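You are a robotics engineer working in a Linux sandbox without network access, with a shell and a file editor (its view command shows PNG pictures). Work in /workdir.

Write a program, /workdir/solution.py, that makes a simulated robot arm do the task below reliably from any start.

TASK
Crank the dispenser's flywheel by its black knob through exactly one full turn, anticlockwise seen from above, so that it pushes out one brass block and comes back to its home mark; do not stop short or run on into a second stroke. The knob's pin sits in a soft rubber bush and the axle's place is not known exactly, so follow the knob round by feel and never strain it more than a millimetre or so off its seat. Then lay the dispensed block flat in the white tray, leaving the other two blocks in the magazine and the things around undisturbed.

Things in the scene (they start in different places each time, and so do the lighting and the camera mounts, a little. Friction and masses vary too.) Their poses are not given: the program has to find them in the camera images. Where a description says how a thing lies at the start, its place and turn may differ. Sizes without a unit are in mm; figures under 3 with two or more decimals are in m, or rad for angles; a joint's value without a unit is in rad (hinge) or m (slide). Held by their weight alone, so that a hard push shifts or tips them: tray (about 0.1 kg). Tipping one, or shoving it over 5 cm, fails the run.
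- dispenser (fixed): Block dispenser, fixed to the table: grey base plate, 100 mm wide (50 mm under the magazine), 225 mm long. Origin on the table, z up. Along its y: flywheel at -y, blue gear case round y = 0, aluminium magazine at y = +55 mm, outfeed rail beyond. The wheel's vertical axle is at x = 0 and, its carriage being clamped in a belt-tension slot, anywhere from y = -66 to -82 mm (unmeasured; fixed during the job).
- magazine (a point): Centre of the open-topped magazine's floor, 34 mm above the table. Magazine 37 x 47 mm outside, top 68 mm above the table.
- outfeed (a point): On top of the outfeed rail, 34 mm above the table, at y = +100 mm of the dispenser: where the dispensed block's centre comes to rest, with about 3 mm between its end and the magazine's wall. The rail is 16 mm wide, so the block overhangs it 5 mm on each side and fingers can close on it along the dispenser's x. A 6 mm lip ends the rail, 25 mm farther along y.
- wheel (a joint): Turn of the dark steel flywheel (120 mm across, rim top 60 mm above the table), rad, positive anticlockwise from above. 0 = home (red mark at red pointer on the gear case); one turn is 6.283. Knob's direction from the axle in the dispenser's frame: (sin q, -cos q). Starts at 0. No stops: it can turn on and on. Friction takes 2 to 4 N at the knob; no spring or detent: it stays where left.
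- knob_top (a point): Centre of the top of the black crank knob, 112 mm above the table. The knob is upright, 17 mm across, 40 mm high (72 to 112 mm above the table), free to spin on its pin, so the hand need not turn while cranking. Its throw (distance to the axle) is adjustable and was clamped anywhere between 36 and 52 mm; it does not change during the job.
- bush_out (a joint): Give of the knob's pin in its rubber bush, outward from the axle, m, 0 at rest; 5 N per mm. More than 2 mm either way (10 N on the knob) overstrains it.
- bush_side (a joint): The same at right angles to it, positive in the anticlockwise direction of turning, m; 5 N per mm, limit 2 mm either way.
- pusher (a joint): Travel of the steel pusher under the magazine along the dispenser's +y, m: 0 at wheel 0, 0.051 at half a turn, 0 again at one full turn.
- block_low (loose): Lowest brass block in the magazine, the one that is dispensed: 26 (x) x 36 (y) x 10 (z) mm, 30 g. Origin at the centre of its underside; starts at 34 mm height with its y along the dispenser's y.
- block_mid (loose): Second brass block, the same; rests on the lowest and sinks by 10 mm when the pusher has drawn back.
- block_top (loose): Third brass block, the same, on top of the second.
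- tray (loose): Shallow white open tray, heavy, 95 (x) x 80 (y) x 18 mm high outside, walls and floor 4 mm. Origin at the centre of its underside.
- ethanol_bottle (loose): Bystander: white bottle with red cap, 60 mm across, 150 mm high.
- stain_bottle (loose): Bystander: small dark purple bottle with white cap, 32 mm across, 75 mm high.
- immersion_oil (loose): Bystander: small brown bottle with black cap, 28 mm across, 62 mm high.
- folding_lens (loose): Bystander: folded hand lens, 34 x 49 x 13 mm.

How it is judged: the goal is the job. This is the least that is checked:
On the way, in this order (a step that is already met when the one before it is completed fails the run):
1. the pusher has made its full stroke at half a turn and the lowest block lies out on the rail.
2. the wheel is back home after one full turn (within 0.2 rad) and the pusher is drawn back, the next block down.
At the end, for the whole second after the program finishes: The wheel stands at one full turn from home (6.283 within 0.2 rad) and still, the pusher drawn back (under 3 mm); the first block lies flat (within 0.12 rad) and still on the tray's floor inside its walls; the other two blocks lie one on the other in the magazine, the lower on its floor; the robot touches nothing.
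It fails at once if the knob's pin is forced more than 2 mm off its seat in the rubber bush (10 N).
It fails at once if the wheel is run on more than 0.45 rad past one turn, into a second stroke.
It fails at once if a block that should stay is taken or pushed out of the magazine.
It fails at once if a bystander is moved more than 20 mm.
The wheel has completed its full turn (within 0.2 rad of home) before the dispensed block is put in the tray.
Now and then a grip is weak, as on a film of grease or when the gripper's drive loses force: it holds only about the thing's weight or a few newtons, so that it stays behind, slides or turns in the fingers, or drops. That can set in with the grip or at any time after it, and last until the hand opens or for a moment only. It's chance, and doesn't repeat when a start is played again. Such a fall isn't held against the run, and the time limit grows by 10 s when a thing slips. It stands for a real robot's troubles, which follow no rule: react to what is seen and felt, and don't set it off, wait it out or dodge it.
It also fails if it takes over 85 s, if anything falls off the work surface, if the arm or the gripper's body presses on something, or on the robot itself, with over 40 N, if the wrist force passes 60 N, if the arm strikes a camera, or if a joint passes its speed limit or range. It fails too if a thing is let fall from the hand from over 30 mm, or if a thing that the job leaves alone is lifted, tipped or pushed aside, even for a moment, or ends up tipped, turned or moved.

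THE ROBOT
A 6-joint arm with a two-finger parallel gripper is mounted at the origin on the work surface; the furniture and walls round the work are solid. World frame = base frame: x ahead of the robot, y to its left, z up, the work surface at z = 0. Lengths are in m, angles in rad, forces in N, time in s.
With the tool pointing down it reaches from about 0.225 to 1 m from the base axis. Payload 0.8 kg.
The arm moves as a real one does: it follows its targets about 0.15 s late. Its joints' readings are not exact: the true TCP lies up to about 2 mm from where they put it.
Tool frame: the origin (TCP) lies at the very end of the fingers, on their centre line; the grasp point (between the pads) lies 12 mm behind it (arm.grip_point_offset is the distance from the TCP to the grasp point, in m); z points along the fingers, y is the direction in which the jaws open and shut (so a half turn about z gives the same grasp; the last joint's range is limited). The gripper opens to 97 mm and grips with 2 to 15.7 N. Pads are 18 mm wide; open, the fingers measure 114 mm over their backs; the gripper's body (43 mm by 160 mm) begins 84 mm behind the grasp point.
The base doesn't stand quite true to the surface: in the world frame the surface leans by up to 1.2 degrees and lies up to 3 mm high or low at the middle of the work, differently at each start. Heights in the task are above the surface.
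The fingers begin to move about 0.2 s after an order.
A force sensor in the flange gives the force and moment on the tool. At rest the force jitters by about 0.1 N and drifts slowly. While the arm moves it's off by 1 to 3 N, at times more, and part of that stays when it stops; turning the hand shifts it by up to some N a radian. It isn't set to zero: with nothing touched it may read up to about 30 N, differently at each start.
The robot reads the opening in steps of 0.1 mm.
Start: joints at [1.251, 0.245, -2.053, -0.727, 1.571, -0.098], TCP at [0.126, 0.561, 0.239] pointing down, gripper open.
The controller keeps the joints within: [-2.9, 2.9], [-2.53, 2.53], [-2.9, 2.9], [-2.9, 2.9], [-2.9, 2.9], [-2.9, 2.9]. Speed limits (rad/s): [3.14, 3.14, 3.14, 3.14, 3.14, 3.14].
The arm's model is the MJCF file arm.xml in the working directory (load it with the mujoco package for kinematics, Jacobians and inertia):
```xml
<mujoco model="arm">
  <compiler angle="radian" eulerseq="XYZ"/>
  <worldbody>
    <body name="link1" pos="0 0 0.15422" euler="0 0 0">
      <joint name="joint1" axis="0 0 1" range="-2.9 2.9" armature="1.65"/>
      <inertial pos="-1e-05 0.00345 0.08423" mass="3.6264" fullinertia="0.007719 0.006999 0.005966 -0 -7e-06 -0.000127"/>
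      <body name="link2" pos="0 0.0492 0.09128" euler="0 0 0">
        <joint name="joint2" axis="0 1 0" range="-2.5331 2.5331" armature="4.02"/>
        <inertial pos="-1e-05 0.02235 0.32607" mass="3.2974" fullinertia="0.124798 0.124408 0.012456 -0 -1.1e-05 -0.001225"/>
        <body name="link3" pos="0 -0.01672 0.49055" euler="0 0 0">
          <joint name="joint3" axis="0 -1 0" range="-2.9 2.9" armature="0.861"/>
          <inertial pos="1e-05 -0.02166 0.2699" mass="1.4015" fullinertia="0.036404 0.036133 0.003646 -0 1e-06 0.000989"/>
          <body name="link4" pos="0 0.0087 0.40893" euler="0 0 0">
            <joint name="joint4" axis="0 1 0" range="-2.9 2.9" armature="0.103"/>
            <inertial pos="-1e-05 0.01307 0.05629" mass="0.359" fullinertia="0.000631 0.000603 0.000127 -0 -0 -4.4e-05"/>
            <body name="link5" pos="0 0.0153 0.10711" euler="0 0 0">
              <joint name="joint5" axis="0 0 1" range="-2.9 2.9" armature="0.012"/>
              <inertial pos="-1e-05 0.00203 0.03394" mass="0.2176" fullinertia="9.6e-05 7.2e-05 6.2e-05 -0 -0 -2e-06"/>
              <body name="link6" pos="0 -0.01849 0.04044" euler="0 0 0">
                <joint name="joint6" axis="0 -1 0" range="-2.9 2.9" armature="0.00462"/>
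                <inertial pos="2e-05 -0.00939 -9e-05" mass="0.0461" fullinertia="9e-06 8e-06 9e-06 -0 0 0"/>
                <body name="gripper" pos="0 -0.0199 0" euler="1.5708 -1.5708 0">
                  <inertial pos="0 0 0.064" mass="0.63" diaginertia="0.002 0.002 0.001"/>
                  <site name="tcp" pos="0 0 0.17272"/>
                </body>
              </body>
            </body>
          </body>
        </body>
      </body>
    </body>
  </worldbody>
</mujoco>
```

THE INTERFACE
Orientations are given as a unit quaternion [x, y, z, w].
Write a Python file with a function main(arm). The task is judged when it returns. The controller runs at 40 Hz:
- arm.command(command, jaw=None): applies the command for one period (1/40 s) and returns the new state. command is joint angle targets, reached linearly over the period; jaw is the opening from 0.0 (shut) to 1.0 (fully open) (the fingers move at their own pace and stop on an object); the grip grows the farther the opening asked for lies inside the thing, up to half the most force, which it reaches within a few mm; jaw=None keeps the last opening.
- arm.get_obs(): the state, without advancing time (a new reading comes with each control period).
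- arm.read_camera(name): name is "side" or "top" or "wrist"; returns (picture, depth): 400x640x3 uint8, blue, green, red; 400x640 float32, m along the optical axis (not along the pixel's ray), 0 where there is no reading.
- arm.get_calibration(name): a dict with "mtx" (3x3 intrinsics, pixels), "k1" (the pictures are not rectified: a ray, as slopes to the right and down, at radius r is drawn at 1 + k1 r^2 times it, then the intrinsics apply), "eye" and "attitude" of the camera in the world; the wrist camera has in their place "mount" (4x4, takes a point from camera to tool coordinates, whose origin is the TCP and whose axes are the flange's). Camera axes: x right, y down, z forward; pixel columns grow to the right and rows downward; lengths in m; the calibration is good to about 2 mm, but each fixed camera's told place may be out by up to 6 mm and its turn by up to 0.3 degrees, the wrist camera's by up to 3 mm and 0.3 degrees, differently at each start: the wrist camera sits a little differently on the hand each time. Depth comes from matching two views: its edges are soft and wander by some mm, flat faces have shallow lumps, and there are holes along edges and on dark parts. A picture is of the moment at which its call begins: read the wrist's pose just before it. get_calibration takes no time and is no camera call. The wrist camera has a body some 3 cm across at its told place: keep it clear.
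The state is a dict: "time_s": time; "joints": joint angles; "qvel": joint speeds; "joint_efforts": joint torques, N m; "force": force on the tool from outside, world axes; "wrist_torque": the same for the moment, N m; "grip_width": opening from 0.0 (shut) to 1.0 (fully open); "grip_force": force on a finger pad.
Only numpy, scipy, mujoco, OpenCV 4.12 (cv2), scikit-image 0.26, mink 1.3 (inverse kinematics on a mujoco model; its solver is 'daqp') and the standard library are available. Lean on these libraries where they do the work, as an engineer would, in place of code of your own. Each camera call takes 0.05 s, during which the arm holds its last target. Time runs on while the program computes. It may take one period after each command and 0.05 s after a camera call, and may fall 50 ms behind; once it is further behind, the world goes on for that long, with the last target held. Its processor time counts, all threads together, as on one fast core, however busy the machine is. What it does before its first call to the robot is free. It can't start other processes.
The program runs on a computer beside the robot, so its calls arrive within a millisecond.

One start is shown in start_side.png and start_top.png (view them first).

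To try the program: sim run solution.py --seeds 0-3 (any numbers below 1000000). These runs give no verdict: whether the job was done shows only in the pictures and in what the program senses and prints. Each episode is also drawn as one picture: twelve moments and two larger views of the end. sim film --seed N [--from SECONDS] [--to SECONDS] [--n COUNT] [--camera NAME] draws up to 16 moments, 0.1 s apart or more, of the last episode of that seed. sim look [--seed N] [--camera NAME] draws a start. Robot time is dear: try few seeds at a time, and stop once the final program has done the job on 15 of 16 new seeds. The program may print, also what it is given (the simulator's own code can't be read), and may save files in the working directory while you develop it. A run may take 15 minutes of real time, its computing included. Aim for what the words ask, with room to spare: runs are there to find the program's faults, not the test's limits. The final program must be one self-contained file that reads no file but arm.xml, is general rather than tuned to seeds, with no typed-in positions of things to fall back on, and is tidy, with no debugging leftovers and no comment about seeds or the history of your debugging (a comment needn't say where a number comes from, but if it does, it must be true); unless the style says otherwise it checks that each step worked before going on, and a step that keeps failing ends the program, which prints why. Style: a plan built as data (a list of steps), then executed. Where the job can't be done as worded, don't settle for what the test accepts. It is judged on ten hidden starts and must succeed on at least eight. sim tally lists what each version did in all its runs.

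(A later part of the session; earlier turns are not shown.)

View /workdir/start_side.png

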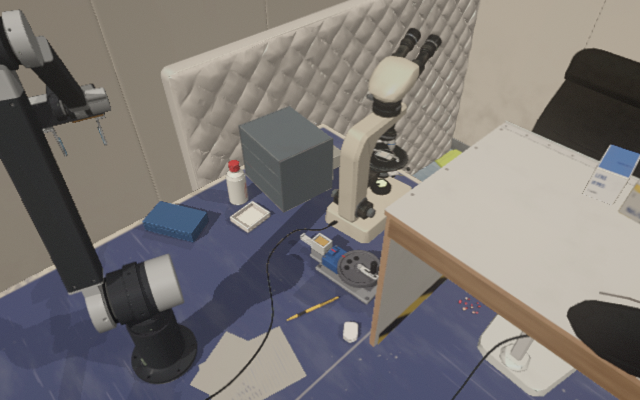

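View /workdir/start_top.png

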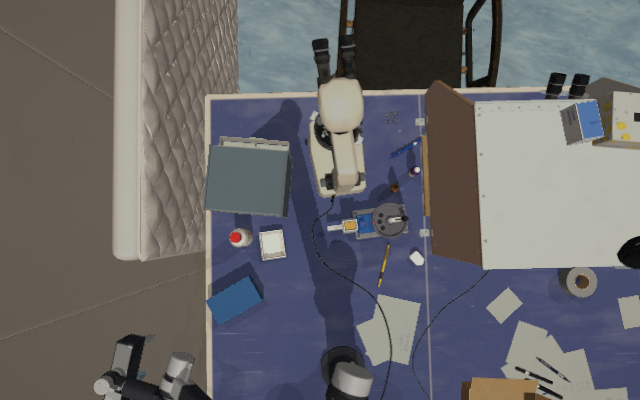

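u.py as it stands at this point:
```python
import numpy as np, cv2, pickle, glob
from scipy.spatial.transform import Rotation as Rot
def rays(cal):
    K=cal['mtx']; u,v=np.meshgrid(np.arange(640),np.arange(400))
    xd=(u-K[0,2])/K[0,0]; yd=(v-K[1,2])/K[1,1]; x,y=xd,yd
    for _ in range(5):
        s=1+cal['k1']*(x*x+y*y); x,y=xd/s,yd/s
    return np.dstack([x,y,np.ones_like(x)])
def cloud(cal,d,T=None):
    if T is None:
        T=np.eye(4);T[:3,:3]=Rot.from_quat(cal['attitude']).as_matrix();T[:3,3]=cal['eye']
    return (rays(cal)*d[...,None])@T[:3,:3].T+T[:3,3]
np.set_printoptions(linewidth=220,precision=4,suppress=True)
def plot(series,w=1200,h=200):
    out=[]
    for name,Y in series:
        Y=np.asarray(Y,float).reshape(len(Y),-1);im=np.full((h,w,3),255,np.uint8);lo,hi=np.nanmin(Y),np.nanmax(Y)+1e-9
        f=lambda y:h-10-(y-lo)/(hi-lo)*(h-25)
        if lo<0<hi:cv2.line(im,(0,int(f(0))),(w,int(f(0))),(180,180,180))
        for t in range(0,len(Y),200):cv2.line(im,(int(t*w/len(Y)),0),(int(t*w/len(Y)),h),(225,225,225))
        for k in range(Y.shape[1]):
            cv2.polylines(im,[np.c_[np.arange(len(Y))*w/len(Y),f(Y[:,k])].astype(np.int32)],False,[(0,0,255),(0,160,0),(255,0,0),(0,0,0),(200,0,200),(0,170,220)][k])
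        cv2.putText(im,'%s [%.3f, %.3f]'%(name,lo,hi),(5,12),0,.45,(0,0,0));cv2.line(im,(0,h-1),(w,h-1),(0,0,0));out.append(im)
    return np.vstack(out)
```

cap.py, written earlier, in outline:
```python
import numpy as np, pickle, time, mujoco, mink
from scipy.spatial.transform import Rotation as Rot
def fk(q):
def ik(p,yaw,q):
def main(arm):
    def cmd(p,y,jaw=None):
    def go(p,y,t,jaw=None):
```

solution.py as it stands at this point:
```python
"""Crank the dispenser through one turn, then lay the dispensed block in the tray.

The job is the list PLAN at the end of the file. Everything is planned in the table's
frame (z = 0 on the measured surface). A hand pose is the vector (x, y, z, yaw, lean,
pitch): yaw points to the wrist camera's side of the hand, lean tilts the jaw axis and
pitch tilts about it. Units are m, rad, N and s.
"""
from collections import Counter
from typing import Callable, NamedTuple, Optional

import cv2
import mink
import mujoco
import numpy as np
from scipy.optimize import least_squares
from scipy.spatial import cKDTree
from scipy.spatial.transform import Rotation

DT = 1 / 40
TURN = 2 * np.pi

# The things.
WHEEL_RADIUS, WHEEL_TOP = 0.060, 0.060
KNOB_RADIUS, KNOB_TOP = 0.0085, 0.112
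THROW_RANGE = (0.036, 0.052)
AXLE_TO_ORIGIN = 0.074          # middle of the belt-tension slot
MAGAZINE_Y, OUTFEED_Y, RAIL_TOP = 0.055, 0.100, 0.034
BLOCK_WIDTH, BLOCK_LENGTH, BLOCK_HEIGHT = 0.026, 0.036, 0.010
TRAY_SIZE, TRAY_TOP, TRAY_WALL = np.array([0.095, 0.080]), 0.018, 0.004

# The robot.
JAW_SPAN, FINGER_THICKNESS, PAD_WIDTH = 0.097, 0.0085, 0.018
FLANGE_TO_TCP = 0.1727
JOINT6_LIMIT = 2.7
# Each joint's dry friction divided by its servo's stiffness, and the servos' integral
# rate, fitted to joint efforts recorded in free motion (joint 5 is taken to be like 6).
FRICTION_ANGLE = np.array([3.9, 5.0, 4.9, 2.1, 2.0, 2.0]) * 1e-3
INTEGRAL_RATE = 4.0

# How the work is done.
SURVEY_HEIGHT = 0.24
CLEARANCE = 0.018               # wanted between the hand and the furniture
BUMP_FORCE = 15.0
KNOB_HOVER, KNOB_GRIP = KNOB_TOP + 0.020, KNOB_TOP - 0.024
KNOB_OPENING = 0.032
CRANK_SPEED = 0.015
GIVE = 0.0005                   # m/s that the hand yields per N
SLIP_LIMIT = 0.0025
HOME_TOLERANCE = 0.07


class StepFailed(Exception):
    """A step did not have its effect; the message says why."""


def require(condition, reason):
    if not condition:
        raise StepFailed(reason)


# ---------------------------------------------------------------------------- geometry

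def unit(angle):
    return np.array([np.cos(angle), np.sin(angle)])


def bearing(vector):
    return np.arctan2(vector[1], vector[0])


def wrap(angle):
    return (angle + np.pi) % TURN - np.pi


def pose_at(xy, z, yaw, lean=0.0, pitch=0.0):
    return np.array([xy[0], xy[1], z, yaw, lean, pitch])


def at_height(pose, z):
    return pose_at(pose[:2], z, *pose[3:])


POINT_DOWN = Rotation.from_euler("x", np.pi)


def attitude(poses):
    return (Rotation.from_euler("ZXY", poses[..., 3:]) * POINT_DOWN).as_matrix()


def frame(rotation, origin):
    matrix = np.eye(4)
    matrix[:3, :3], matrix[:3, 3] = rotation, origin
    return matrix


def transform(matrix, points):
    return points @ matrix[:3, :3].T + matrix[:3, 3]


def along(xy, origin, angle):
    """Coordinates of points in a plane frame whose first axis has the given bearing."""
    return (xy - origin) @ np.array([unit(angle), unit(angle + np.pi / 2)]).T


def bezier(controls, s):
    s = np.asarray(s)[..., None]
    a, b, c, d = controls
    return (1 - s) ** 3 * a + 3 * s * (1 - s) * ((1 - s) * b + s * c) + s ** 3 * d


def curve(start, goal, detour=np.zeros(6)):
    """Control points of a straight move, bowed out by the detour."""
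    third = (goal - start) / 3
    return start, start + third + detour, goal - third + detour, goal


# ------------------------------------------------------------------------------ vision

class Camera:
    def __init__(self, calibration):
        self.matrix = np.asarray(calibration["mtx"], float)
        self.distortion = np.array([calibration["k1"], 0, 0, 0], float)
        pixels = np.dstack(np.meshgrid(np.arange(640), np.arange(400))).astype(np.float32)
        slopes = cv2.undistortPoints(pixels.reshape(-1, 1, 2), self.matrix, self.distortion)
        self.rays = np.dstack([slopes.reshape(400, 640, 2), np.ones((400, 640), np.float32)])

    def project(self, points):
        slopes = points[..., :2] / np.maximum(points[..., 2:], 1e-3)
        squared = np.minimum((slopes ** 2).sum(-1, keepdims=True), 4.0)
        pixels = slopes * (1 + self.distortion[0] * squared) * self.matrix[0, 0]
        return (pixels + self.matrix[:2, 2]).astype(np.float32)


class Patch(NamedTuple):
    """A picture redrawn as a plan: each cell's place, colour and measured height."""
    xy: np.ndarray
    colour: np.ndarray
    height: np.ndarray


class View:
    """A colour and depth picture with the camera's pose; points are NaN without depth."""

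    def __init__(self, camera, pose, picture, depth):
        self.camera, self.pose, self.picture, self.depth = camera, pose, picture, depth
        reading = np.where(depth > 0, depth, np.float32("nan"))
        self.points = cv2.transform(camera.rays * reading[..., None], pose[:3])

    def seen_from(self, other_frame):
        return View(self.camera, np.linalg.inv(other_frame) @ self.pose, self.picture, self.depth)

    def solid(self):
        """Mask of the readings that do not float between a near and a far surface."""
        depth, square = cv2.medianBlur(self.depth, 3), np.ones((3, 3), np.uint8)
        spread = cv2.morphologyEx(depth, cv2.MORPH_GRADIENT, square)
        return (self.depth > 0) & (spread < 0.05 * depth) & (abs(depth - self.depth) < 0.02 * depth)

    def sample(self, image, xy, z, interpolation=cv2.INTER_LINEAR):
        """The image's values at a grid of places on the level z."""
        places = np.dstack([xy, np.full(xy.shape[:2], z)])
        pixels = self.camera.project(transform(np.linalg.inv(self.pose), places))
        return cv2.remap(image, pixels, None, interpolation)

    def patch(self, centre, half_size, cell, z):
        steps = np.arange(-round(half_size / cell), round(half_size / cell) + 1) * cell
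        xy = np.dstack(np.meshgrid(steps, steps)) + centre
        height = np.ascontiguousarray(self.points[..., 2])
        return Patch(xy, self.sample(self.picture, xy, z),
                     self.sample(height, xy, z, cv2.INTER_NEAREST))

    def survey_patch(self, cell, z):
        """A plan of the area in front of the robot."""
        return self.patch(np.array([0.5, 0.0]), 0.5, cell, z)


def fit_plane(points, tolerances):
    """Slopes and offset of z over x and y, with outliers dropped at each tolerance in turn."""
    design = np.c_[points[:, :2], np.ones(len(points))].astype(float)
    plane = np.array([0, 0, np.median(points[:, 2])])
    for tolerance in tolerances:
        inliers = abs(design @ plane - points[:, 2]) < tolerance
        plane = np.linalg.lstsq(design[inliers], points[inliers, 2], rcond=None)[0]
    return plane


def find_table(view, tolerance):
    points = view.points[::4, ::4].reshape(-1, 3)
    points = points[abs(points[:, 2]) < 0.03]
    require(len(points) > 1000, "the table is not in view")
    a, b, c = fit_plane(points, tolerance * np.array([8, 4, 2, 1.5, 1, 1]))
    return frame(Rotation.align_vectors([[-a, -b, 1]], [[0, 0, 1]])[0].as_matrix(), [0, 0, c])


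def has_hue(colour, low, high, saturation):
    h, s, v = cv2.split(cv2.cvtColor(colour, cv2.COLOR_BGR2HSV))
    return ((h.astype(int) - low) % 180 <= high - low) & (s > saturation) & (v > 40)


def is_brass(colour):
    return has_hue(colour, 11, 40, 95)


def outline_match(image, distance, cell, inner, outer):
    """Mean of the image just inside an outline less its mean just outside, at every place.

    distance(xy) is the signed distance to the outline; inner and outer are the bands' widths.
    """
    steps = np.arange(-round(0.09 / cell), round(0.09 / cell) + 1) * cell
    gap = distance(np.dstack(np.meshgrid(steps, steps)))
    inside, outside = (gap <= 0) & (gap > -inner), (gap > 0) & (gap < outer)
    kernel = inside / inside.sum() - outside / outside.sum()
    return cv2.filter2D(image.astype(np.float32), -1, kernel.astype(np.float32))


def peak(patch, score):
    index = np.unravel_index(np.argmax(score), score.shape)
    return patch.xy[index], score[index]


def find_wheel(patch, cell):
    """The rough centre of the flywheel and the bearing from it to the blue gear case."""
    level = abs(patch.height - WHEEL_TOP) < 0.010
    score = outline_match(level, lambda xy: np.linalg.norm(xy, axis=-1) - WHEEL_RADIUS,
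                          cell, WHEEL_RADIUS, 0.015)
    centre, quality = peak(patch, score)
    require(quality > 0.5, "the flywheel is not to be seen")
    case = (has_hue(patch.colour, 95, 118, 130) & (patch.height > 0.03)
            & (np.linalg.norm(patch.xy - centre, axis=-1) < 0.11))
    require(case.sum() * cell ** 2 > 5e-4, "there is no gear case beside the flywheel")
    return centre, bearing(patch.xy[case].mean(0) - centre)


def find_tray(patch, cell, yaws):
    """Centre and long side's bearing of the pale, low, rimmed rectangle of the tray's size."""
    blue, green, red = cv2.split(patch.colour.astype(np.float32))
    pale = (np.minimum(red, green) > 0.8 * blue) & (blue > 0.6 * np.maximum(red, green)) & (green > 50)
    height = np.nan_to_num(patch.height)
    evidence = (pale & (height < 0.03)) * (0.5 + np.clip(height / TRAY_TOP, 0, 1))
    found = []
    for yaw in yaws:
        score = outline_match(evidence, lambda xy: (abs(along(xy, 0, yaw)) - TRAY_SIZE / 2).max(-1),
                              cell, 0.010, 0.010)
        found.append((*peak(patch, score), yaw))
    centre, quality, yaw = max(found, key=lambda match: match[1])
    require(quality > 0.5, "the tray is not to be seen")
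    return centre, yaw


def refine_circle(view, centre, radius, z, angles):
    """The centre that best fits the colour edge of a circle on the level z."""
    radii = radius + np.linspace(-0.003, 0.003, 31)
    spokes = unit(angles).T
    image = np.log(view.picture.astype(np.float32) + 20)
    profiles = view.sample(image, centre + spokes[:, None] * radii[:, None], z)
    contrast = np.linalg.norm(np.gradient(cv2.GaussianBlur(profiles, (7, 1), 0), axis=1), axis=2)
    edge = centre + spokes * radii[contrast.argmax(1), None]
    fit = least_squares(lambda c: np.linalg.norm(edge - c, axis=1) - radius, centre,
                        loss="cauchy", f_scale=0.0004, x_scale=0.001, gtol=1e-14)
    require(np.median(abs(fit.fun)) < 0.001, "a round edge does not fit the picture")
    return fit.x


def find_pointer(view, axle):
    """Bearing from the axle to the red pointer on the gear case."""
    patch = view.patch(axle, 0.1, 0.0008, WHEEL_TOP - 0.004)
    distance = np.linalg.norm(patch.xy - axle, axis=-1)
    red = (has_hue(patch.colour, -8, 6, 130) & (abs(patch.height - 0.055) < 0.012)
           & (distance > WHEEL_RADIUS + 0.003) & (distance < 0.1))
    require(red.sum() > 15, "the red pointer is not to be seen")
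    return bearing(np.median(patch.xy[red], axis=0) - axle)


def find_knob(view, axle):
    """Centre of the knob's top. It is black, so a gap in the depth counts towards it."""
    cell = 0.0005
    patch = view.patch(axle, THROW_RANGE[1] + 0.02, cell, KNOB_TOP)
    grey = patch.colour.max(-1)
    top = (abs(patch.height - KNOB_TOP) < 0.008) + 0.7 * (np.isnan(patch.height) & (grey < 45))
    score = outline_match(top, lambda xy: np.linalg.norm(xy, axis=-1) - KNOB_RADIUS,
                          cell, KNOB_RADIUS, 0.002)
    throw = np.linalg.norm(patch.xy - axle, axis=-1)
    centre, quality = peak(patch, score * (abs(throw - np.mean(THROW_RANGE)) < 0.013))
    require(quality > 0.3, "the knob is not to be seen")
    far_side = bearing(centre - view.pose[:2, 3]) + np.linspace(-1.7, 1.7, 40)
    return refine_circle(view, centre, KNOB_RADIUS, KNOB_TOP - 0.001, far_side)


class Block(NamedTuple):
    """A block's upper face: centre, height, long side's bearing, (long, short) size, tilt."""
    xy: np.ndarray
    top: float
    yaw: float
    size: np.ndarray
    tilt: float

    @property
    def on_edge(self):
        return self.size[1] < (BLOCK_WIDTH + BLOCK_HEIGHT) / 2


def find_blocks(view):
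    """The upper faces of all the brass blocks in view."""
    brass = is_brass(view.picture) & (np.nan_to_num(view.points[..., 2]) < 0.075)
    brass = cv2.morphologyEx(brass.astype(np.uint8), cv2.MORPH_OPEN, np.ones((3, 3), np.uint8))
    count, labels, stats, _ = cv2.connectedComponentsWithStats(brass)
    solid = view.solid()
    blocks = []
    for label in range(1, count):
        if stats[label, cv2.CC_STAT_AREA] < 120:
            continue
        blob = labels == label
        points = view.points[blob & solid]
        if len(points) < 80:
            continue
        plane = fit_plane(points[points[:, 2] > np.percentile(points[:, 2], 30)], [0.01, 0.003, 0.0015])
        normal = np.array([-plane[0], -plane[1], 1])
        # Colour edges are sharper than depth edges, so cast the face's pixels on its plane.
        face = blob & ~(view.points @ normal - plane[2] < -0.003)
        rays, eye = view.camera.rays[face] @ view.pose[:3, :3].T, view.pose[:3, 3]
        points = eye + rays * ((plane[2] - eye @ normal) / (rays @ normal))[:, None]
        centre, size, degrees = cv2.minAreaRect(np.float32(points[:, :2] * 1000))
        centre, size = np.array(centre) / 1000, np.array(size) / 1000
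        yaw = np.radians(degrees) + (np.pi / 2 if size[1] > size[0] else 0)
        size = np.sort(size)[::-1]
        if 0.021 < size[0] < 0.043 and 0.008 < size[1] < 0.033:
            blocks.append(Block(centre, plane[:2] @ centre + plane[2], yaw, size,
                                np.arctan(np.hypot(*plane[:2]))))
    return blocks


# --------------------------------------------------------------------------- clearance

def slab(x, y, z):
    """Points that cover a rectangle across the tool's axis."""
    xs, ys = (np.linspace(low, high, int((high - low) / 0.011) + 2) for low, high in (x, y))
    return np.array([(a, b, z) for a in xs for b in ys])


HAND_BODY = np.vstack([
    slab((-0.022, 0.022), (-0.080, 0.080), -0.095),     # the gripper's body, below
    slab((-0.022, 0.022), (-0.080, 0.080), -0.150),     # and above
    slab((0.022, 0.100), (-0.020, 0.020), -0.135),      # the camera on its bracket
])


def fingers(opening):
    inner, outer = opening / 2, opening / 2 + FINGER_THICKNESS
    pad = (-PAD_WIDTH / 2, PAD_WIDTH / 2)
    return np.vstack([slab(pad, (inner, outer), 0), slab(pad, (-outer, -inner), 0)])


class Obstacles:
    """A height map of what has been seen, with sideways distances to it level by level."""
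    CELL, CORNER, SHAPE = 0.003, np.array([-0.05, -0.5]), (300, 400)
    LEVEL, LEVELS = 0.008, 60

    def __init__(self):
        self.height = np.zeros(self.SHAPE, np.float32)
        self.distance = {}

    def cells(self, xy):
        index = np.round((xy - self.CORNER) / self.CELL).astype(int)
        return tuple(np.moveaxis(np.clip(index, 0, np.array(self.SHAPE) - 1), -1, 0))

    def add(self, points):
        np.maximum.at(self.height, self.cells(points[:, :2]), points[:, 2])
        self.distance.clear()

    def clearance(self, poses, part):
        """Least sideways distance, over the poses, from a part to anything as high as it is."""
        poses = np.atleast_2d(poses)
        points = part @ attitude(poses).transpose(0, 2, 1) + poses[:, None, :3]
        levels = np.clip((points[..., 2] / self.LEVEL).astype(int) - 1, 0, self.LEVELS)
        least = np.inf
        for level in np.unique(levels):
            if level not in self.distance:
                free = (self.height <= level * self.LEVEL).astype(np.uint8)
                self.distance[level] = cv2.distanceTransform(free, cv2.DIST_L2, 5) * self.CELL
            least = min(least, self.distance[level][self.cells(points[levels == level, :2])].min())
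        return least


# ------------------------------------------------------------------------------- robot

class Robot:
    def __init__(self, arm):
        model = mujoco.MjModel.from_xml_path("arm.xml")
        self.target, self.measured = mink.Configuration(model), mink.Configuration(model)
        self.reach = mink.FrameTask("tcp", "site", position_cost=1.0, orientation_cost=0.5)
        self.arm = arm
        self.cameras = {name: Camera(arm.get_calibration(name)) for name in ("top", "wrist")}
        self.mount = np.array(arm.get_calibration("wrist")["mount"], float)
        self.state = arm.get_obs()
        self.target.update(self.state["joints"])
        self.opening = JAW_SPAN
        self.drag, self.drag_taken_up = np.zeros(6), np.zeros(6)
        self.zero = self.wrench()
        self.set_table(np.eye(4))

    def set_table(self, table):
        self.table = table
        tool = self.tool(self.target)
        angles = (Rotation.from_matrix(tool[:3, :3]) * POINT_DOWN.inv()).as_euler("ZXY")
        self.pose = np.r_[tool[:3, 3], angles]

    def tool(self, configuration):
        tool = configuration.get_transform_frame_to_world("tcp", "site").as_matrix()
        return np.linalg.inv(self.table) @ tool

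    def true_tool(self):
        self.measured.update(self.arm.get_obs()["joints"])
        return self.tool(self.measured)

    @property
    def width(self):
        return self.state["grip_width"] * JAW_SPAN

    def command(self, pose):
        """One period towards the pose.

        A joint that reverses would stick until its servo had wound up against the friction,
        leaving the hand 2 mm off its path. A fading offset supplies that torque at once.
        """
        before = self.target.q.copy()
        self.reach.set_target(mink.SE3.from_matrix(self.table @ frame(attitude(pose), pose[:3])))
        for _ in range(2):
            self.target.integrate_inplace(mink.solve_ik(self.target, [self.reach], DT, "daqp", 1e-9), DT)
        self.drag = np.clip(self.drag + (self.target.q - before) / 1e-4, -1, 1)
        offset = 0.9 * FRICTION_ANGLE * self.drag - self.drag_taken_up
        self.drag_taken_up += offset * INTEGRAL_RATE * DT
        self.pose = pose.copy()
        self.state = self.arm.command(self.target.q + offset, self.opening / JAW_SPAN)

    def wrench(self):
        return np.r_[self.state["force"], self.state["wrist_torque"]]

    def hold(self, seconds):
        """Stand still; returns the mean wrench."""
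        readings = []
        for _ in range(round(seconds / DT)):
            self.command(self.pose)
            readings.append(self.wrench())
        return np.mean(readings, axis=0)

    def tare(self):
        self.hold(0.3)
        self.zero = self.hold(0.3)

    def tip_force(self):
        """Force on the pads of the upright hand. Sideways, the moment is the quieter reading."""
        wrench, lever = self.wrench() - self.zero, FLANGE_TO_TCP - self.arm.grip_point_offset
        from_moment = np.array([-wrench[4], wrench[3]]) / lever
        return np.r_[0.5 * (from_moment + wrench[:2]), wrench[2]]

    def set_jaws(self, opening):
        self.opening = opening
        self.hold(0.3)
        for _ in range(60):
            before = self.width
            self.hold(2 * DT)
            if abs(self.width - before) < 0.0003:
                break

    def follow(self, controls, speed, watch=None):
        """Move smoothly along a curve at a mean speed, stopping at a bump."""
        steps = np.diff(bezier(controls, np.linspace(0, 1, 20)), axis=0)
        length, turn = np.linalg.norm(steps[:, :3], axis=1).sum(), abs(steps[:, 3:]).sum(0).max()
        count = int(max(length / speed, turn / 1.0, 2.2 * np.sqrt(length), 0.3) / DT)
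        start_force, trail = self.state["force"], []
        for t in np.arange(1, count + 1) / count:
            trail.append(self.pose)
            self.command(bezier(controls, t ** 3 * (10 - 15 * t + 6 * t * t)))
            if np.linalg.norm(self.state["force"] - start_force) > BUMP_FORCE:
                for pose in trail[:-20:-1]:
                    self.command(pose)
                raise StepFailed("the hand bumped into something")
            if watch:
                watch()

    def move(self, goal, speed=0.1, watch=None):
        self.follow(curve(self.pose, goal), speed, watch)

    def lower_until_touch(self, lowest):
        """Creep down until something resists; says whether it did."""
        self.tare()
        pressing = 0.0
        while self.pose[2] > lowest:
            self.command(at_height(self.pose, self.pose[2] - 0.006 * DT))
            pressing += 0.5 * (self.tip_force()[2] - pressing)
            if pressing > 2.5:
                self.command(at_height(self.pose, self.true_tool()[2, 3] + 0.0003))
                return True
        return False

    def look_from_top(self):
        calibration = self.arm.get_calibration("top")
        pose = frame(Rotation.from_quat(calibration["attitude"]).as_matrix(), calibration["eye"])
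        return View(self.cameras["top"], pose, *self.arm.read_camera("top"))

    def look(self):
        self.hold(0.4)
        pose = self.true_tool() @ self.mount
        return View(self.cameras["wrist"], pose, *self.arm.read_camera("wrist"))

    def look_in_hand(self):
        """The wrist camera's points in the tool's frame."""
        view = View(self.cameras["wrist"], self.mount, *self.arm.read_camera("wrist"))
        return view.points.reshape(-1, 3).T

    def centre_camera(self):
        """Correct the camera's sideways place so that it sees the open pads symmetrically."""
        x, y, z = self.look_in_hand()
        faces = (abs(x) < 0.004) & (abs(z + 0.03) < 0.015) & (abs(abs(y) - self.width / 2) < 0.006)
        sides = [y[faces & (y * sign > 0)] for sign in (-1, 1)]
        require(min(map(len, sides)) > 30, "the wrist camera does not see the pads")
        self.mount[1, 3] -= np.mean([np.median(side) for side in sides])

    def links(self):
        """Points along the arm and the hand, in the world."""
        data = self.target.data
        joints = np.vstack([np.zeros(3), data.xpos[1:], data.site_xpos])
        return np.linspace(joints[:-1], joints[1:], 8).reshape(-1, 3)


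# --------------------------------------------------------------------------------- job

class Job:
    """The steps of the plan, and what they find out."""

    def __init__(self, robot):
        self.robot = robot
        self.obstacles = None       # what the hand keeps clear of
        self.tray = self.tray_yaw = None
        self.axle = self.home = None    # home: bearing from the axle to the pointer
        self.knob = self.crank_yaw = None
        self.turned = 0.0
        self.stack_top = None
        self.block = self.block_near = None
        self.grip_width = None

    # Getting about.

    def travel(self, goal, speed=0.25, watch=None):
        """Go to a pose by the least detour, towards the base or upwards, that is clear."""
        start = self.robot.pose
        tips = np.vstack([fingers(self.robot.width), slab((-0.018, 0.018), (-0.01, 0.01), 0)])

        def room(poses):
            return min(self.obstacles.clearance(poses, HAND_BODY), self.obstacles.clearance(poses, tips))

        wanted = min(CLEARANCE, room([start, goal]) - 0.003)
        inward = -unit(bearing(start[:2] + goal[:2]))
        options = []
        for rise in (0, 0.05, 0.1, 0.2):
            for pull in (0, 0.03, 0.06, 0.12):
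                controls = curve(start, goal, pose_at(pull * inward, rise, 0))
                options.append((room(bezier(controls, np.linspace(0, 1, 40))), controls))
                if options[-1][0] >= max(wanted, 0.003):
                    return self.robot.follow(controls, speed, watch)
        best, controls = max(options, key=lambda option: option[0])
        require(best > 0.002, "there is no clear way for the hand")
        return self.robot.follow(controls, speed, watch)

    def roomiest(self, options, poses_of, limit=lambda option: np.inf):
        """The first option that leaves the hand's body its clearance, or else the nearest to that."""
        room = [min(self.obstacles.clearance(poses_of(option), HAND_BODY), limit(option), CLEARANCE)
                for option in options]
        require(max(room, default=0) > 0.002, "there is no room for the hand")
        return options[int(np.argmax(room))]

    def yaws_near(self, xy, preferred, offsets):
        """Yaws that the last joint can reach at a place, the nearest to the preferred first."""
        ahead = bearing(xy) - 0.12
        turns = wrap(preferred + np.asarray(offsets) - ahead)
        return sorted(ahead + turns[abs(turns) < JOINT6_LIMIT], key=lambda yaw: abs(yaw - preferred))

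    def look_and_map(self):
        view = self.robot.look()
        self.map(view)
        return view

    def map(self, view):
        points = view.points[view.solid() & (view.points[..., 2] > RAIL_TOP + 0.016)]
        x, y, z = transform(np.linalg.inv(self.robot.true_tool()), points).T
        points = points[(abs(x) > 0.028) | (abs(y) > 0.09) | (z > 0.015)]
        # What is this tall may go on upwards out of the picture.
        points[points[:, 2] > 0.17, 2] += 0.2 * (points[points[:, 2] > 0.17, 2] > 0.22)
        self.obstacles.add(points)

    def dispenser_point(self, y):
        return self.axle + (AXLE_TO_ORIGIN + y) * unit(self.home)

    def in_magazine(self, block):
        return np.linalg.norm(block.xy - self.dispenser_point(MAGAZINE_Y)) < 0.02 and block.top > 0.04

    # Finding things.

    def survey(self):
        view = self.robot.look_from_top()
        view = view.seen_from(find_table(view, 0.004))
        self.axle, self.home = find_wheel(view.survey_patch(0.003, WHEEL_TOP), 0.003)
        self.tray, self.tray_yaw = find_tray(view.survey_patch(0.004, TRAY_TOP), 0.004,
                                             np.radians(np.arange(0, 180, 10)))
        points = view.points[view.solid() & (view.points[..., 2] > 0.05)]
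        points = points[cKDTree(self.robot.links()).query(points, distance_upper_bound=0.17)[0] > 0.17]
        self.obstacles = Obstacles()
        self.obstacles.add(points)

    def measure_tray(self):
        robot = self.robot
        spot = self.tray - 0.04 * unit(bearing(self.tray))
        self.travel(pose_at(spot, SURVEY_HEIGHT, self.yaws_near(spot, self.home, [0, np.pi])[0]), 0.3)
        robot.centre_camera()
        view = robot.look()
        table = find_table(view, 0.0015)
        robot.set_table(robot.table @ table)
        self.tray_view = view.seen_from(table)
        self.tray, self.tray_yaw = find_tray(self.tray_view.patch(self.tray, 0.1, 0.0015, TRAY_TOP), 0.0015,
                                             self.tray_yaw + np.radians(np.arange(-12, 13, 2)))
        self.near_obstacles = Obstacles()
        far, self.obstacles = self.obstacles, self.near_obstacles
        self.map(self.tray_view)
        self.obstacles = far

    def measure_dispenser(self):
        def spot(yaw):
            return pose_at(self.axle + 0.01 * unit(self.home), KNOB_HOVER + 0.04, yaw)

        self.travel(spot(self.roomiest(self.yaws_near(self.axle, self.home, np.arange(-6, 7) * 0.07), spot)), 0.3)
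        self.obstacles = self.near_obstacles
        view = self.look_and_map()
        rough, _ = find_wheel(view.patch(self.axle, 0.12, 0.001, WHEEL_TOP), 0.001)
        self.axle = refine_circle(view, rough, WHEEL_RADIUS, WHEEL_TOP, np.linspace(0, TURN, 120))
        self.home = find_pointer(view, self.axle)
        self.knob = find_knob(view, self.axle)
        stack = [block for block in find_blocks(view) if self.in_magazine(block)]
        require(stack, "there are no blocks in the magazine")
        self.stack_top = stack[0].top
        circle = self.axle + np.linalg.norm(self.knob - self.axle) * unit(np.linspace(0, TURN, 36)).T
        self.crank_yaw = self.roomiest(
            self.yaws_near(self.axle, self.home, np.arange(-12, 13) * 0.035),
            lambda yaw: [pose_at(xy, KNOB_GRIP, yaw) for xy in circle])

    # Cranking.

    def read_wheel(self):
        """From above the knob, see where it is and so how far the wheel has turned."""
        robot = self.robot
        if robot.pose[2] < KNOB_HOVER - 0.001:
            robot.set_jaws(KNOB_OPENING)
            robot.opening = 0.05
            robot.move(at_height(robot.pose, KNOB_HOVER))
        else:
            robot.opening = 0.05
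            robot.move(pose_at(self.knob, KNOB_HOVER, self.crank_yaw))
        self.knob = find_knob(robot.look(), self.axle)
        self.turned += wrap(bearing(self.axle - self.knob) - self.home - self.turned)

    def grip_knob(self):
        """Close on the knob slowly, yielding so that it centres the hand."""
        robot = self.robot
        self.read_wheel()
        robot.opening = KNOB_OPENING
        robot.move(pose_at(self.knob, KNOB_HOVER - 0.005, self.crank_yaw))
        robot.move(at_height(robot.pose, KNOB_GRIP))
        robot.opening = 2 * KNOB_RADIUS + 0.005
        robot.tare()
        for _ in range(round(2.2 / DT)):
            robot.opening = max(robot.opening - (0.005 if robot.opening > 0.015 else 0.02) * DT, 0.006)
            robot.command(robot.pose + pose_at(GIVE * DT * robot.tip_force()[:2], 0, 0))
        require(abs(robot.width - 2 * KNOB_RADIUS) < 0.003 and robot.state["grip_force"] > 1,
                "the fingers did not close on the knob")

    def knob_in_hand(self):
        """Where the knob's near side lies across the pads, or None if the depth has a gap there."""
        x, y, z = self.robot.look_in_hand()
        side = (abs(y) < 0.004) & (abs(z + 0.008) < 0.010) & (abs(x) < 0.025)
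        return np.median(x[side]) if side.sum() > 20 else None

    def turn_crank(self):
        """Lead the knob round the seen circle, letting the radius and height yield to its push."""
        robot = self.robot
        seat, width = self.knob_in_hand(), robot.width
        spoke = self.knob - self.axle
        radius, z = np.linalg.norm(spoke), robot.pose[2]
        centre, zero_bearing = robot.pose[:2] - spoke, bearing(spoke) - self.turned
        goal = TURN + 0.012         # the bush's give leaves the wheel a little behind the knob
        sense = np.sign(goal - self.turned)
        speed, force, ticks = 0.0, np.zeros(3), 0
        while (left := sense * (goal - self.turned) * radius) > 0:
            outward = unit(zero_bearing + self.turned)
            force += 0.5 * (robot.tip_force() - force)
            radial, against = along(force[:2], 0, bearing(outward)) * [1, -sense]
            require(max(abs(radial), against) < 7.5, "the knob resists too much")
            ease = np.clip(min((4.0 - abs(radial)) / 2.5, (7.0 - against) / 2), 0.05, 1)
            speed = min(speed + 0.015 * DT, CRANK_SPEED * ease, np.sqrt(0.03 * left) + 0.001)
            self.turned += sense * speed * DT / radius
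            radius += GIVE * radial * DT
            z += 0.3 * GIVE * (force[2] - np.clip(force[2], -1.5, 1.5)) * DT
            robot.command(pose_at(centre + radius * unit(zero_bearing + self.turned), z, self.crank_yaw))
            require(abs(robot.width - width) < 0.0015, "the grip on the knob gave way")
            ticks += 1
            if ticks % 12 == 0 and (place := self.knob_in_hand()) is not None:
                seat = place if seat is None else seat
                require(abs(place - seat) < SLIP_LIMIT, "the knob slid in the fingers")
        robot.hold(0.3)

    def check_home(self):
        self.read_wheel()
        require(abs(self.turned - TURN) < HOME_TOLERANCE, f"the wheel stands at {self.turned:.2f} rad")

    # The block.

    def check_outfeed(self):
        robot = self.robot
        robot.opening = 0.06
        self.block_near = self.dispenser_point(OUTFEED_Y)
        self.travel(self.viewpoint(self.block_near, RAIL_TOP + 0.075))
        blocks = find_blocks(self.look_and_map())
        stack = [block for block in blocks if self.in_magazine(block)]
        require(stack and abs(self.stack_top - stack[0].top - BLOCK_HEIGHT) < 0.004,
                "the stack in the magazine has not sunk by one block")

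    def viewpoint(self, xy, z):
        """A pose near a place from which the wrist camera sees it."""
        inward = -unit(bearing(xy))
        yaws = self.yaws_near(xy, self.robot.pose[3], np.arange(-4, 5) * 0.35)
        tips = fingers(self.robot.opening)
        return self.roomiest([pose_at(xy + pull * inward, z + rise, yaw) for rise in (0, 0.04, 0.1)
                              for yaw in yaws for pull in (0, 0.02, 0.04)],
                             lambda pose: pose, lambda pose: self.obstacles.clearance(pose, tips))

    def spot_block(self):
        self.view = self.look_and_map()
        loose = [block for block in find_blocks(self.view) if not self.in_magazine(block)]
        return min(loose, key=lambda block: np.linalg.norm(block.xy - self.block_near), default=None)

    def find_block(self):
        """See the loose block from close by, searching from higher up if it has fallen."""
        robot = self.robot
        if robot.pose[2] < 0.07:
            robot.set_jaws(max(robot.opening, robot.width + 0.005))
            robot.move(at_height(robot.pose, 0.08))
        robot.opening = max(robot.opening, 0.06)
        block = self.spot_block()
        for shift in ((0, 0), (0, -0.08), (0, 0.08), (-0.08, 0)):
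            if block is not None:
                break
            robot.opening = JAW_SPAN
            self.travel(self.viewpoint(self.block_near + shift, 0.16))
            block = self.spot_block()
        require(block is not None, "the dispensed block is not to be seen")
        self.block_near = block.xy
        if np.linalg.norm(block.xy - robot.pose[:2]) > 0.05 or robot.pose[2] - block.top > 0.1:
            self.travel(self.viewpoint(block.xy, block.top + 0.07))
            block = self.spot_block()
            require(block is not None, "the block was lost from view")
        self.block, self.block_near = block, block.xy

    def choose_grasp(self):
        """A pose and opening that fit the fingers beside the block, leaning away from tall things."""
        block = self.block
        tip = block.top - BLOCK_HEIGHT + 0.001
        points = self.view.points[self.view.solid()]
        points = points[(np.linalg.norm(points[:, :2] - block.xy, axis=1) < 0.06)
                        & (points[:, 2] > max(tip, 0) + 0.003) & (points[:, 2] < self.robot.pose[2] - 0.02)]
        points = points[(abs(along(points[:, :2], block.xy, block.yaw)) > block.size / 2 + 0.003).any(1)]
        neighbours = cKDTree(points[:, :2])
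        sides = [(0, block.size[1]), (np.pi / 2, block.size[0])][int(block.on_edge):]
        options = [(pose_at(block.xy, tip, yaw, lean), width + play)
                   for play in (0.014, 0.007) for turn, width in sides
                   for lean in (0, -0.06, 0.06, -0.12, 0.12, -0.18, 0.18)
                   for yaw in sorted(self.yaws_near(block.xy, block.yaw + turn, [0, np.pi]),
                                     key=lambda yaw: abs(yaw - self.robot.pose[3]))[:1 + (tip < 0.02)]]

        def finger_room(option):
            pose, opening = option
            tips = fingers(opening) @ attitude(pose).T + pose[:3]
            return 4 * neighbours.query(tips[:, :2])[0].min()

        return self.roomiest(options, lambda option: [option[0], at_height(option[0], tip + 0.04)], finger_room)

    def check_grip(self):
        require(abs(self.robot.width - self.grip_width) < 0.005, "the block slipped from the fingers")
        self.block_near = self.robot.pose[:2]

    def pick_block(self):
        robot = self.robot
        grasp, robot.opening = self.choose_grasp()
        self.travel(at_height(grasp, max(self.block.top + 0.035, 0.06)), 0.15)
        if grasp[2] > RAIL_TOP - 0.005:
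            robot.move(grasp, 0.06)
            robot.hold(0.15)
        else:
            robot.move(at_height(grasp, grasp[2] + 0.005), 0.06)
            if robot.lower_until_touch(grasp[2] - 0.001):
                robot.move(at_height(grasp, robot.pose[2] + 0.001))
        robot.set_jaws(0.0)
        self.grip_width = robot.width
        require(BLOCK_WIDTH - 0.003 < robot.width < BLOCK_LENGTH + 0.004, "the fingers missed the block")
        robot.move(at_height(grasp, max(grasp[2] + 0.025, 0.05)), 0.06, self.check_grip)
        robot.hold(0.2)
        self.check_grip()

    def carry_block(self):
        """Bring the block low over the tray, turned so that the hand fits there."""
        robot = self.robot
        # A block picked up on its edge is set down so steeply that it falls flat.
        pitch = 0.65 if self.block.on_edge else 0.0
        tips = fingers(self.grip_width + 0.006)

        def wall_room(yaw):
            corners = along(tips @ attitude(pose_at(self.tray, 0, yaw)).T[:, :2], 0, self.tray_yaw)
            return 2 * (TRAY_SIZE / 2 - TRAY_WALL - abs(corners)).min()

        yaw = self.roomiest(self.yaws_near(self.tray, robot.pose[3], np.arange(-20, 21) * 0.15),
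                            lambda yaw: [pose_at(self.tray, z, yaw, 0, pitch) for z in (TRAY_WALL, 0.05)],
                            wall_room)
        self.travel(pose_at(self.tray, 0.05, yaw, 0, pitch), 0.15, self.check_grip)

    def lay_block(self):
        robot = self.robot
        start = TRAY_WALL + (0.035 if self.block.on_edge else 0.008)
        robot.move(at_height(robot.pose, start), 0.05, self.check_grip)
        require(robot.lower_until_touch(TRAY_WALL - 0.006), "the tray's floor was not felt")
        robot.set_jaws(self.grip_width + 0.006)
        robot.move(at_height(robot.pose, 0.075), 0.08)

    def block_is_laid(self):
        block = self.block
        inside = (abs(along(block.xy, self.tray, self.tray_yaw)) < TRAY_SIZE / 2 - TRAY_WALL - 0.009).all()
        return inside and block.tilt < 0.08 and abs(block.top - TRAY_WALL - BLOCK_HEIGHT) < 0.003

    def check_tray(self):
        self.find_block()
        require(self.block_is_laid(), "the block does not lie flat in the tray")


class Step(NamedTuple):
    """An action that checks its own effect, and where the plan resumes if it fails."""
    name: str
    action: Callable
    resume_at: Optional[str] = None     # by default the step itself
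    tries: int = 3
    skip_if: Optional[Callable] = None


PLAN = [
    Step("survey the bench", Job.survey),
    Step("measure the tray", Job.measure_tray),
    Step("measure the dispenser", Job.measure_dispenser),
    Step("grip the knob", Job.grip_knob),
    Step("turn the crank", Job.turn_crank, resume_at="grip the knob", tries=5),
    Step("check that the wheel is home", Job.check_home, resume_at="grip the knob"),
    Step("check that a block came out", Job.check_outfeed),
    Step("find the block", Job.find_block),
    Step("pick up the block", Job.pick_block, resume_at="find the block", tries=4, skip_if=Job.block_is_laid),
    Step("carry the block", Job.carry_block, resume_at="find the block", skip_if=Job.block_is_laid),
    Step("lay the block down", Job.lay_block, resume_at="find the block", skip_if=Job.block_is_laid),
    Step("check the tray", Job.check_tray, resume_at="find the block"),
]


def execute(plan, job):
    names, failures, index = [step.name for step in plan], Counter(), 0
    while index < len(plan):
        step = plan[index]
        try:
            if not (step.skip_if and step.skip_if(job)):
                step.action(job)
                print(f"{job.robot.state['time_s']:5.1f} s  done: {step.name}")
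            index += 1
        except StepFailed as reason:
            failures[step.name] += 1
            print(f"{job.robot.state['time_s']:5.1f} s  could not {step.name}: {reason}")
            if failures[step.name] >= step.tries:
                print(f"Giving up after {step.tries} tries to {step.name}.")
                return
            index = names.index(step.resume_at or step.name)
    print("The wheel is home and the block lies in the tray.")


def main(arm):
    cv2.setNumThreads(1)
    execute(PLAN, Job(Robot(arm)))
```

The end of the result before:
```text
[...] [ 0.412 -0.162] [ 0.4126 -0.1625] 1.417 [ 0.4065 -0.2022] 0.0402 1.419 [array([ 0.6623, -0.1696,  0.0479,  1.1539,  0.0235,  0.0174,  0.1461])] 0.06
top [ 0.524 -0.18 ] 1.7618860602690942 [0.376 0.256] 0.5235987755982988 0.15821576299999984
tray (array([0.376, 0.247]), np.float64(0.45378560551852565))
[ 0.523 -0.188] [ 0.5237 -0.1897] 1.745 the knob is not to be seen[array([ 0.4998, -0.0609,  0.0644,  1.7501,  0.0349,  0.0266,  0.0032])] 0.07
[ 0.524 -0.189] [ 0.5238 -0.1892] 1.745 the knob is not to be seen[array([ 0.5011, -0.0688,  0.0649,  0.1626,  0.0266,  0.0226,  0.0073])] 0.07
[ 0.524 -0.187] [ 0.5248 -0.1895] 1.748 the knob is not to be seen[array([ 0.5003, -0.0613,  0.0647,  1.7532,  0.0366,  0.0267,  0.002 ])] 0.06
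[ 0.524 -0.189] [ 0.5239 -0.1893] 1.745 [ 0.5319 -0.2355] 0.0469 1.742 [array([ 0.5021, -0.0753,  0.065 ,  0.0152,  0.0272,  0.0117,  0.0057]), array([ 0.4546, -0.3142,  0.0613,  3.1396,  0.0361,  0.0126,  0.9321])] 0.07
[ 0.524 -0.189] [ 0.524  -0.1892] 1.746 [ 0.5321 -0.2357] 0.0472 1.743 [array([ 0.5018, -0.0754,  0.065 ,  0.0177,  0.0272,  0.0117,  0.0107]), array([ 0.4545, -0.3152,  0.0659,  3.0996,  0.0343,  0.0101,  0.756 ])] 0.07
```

```bash
cd /workdir; python - <<'E'
s=open('solution.py').read()
s=s.replace('''        if 0.021 < size[0] < 0.043 and 0.008 < size[1] < 0.033:
            blocks.append(Block(centre, plane[:2] @ centre + plane[2], yaw, size,
                                np.arctan(np.hypot(*plane[:2]))))
''','''        top, tilt = plane[:2] @ centre + plane[2], np.arctan(np.hypot(*plane[:2]))
        if any((abs(size - sides) < 0.0055).all() and top > rest - 0.003 for *sides, rest in BLOCK_FACES):
            blocks.append(Block(centre, top, yaw, size, tilt))
''')
s=s.replace('''TRAY_SIZE, TRAY_TOP''','''BLOCK_FACES = [(BLOCK_LENGTH, BLOCK_WIDTH, BLOCK_HEIGHT),      # two sides, and the third
               (BLOCK_LENGTH, BLOCK_HEIGHT, BLOCK_WIDTH),
               (BLOCK_WIDTH, BLOCK_HEIGHT, BLOCK_LENGTH)]
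TRAY_SIZE, TRAY_TOP''',1)
s=s.replace('''        self.near_obstacles = Obstacles()
        far, self.obstacles = self.obstacles, self.near_obstacles
        self.map(self.tray_view)
        self.obstacles = far
''','''        self.map(self.tray_view)
''').replace("self.tray_view","view").replace("        self.obstacles.add(points)\n\n    def dispenser","        self.close_up.add(points)\n\n    def dispenser").replace("self.obstacles = self.near_obstacles","self.obstacles = self.close_up")
s=s.replace('''        self.obstacles = None       # what the hand keeps clear of
''','''        self.obstacles = Obstacles()    # as the top camera sees them, until close_up takes over
        self.close_up = Obstacles()     # as the wrist camera sees them
''').replace("        self.obstacles = Obstacles()\n        self.obstacles.add","        self.obstacles.add")
s=s.replace('''        # What is this tall may go on upwards out of the picture.
        points[points[:, 2] > 0.17, 2] += 0.2 * (points[points[:, 2] > 0.17, 2] > 0.22)
''','''        points[points[:, 2] > 0.22, 2] += 0.2       # a tall thing may go on up out of the picture
''')
open('solution.py','w').write(s)
E
cat > devtail.py <<'E'

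# ---- development logger
import pickle, time as _t, sys as _s
_main=main
def main(arm):
    LOG=[];IM=[];J={}
    oc=Robot.command
    def command(self,pose):
        oc(self,pose);LOG.append((self.state,pose.copy(),self.target.q.copy(),self.zero,_s._getframe(1).f_code.co_name,J['j'].turned if J else 0,self.table))
    Robot.command=command
    oi=Job.__init__
    def init(self,r): oi(self,r);J['j']=self
    Job.__init__=init
    ol=Robot.look
    def look(self):
        v=ol(self);IM.append((self.state['time_s'],v.pose,v.picture,v.depth));return v
    Robot.look=look
    ok=Job.knob_in_hand;K=[]
    def kih(self):
        r=ok(self);K.append((self.robot.state['time_s'],self.turned,np.nan if r is None else r));return r
    Job.knob_in_hand=kih
    orm=Job.roomiest;RM=[]
    def rm(self,options,poses_of,*a):
        o=orm(self,options,poses_of,*a);RM.append('%s %.0f'%(_s._getframe(1).f_code.co_name,1e3*self.obstacles.clearance(poses_of(o),HAND_BODY)))
        if 'grasp' in RM[-1]:RM.append(str(np.round(np.r_[o[0],o[1]],3)))
        return o
    Job.roomiest=rm
    try:_main(arm)
    finally:
        j=J['j'];np.set_printoptions(precision=4,suppress=True,linewidth=200)
        print('axle',j.axle,'home',j.home,'knob',j.knob,'turned',j.turned,'yaw',j.crank_yaw,'tray',j.tray,j.block,RM)
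        f='d/r_%d.pkl'%(_t.time()*1000);print(f)
        pickle.dump(dict(log=LOG,im=IM,K=K,axle=j.axle,knob=j.knob,cal=arm.get_calibration('wrist'),H=j.obstacles.height),open(f,'wb'))
E
cat > an.py <<'E'
from u import *
import sys
from cap import fk
S=[]
for f in sys.argv[1:]:
    D=pickle.load(open(f,'rb'));L=D['log'];n=np.array([l[4] for l in L]);k=np.where((n=='turn_crank')|(n=='grip_knob'))[0]
    if not len(k):continue
    W=np.array([np.r_[l[0]['force'],l[0]['wrist_torque']]-l[3] for l in L])[k];P=np.array([l[1] for l in L])[k]
    M=np.c_[-W[:,4],W[:,3]]/.161;th=np.array([l[5] for l in L])[k]
    sp=D['knob']-D['axle'];a=np.arctan2(sp[1],sp[0])+th;er=np.c_[np.cos(a),np.sin(a)];et=np.c_[-np.sin(a),np.cos(a)]
    rt=lambda F:np.c_[(F*er).sum(1),(F*et).sum(1)]
    p=np.array([(np.linalg.inv(l[6])@fk(l[0]['joints']))[:3,3] for l in L]);c=np.array([l[1][:3] for l in L]);e=(p[k]-c[k-6])*1e3
    t=n[k]=='turn_crank';i0=np.argmax(t);cen=P[i0,:2]-sp
    X=p[k][t,:2];w=np.linalg.lstsq(np.c_[2*X,np.ones(len(X))],(X**2).sum(1),rcond=None)[0];r=np.sqrt(w[2]+w[0]**2+w[1]**2)
    K=np.array(D['K'])
    print(f,'r seen %.1f felt %.1f'%(1e3*np.linalg.norm(sp),1e3*r),'centre err',(w[:2]-cen)*1e3,'max rad/tan',abs(rt(M)).max(0),'Fz',abs(W[:,2]).max(),'inhand',np.isnan(K[:,2]).sum(),len(K),np.nanmin(K[:,2])*1e3,np.nanmax(K[:,2])*1e3,'grip',L[k[i0]][0]['grip_force'],L[k[i0]][0]['grip_width']*97)
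    if len(sys.argv)<4:S+=[('F rad,tan,z',np.c_[rt(W[:,:2]),W[:,2]]),('err rad,z',np.c_[rt(e[:,:2])[:,0],e[:,2]]),('dr,dz',np.c_[np.linalg.norm(P[:,:2]-cen,axis=1)-np.linalg.norm(sp),P[:,2]-P[0,2]]*1e3),('inhand',np.nan_to_num(K[:,2]*1e3,nan=np.nanmean(K[:,2])*1e3))]
    S+=[('M rad,tan '+f,rt(M))]
cv2.imwrite('m2.png',plot(S,h=170))
E
cat solution.py devtail.py > dev.py; sim run dev.py --seeds 0
```

```text
seed 0: ran (1.6 s, 0.25 s of it while the program computed)
  peaks (forces smoothed over 0.04 s; joint_speed as a share of its limit): {'wrist_N': 0.02, 'joint_speed': 0.0}
  printed:
      0.1 s  done: survey the bench
      0.1 s  could not measure the tray: there is no clear way for the hand
      0.1 s  could not measure the tray: there is no clear way for the hand
      0.1 s  could not measure the tray: there is no clear way for the hand
    Giving up after 3 tries to measure the tray.
    axle [ 0.473 -0.186] home 1.4069635034298968 knob None turned 0.0 yaw None tray [0.44  0.164] None []
    d/r_1799214522454.pkl
1 run
```

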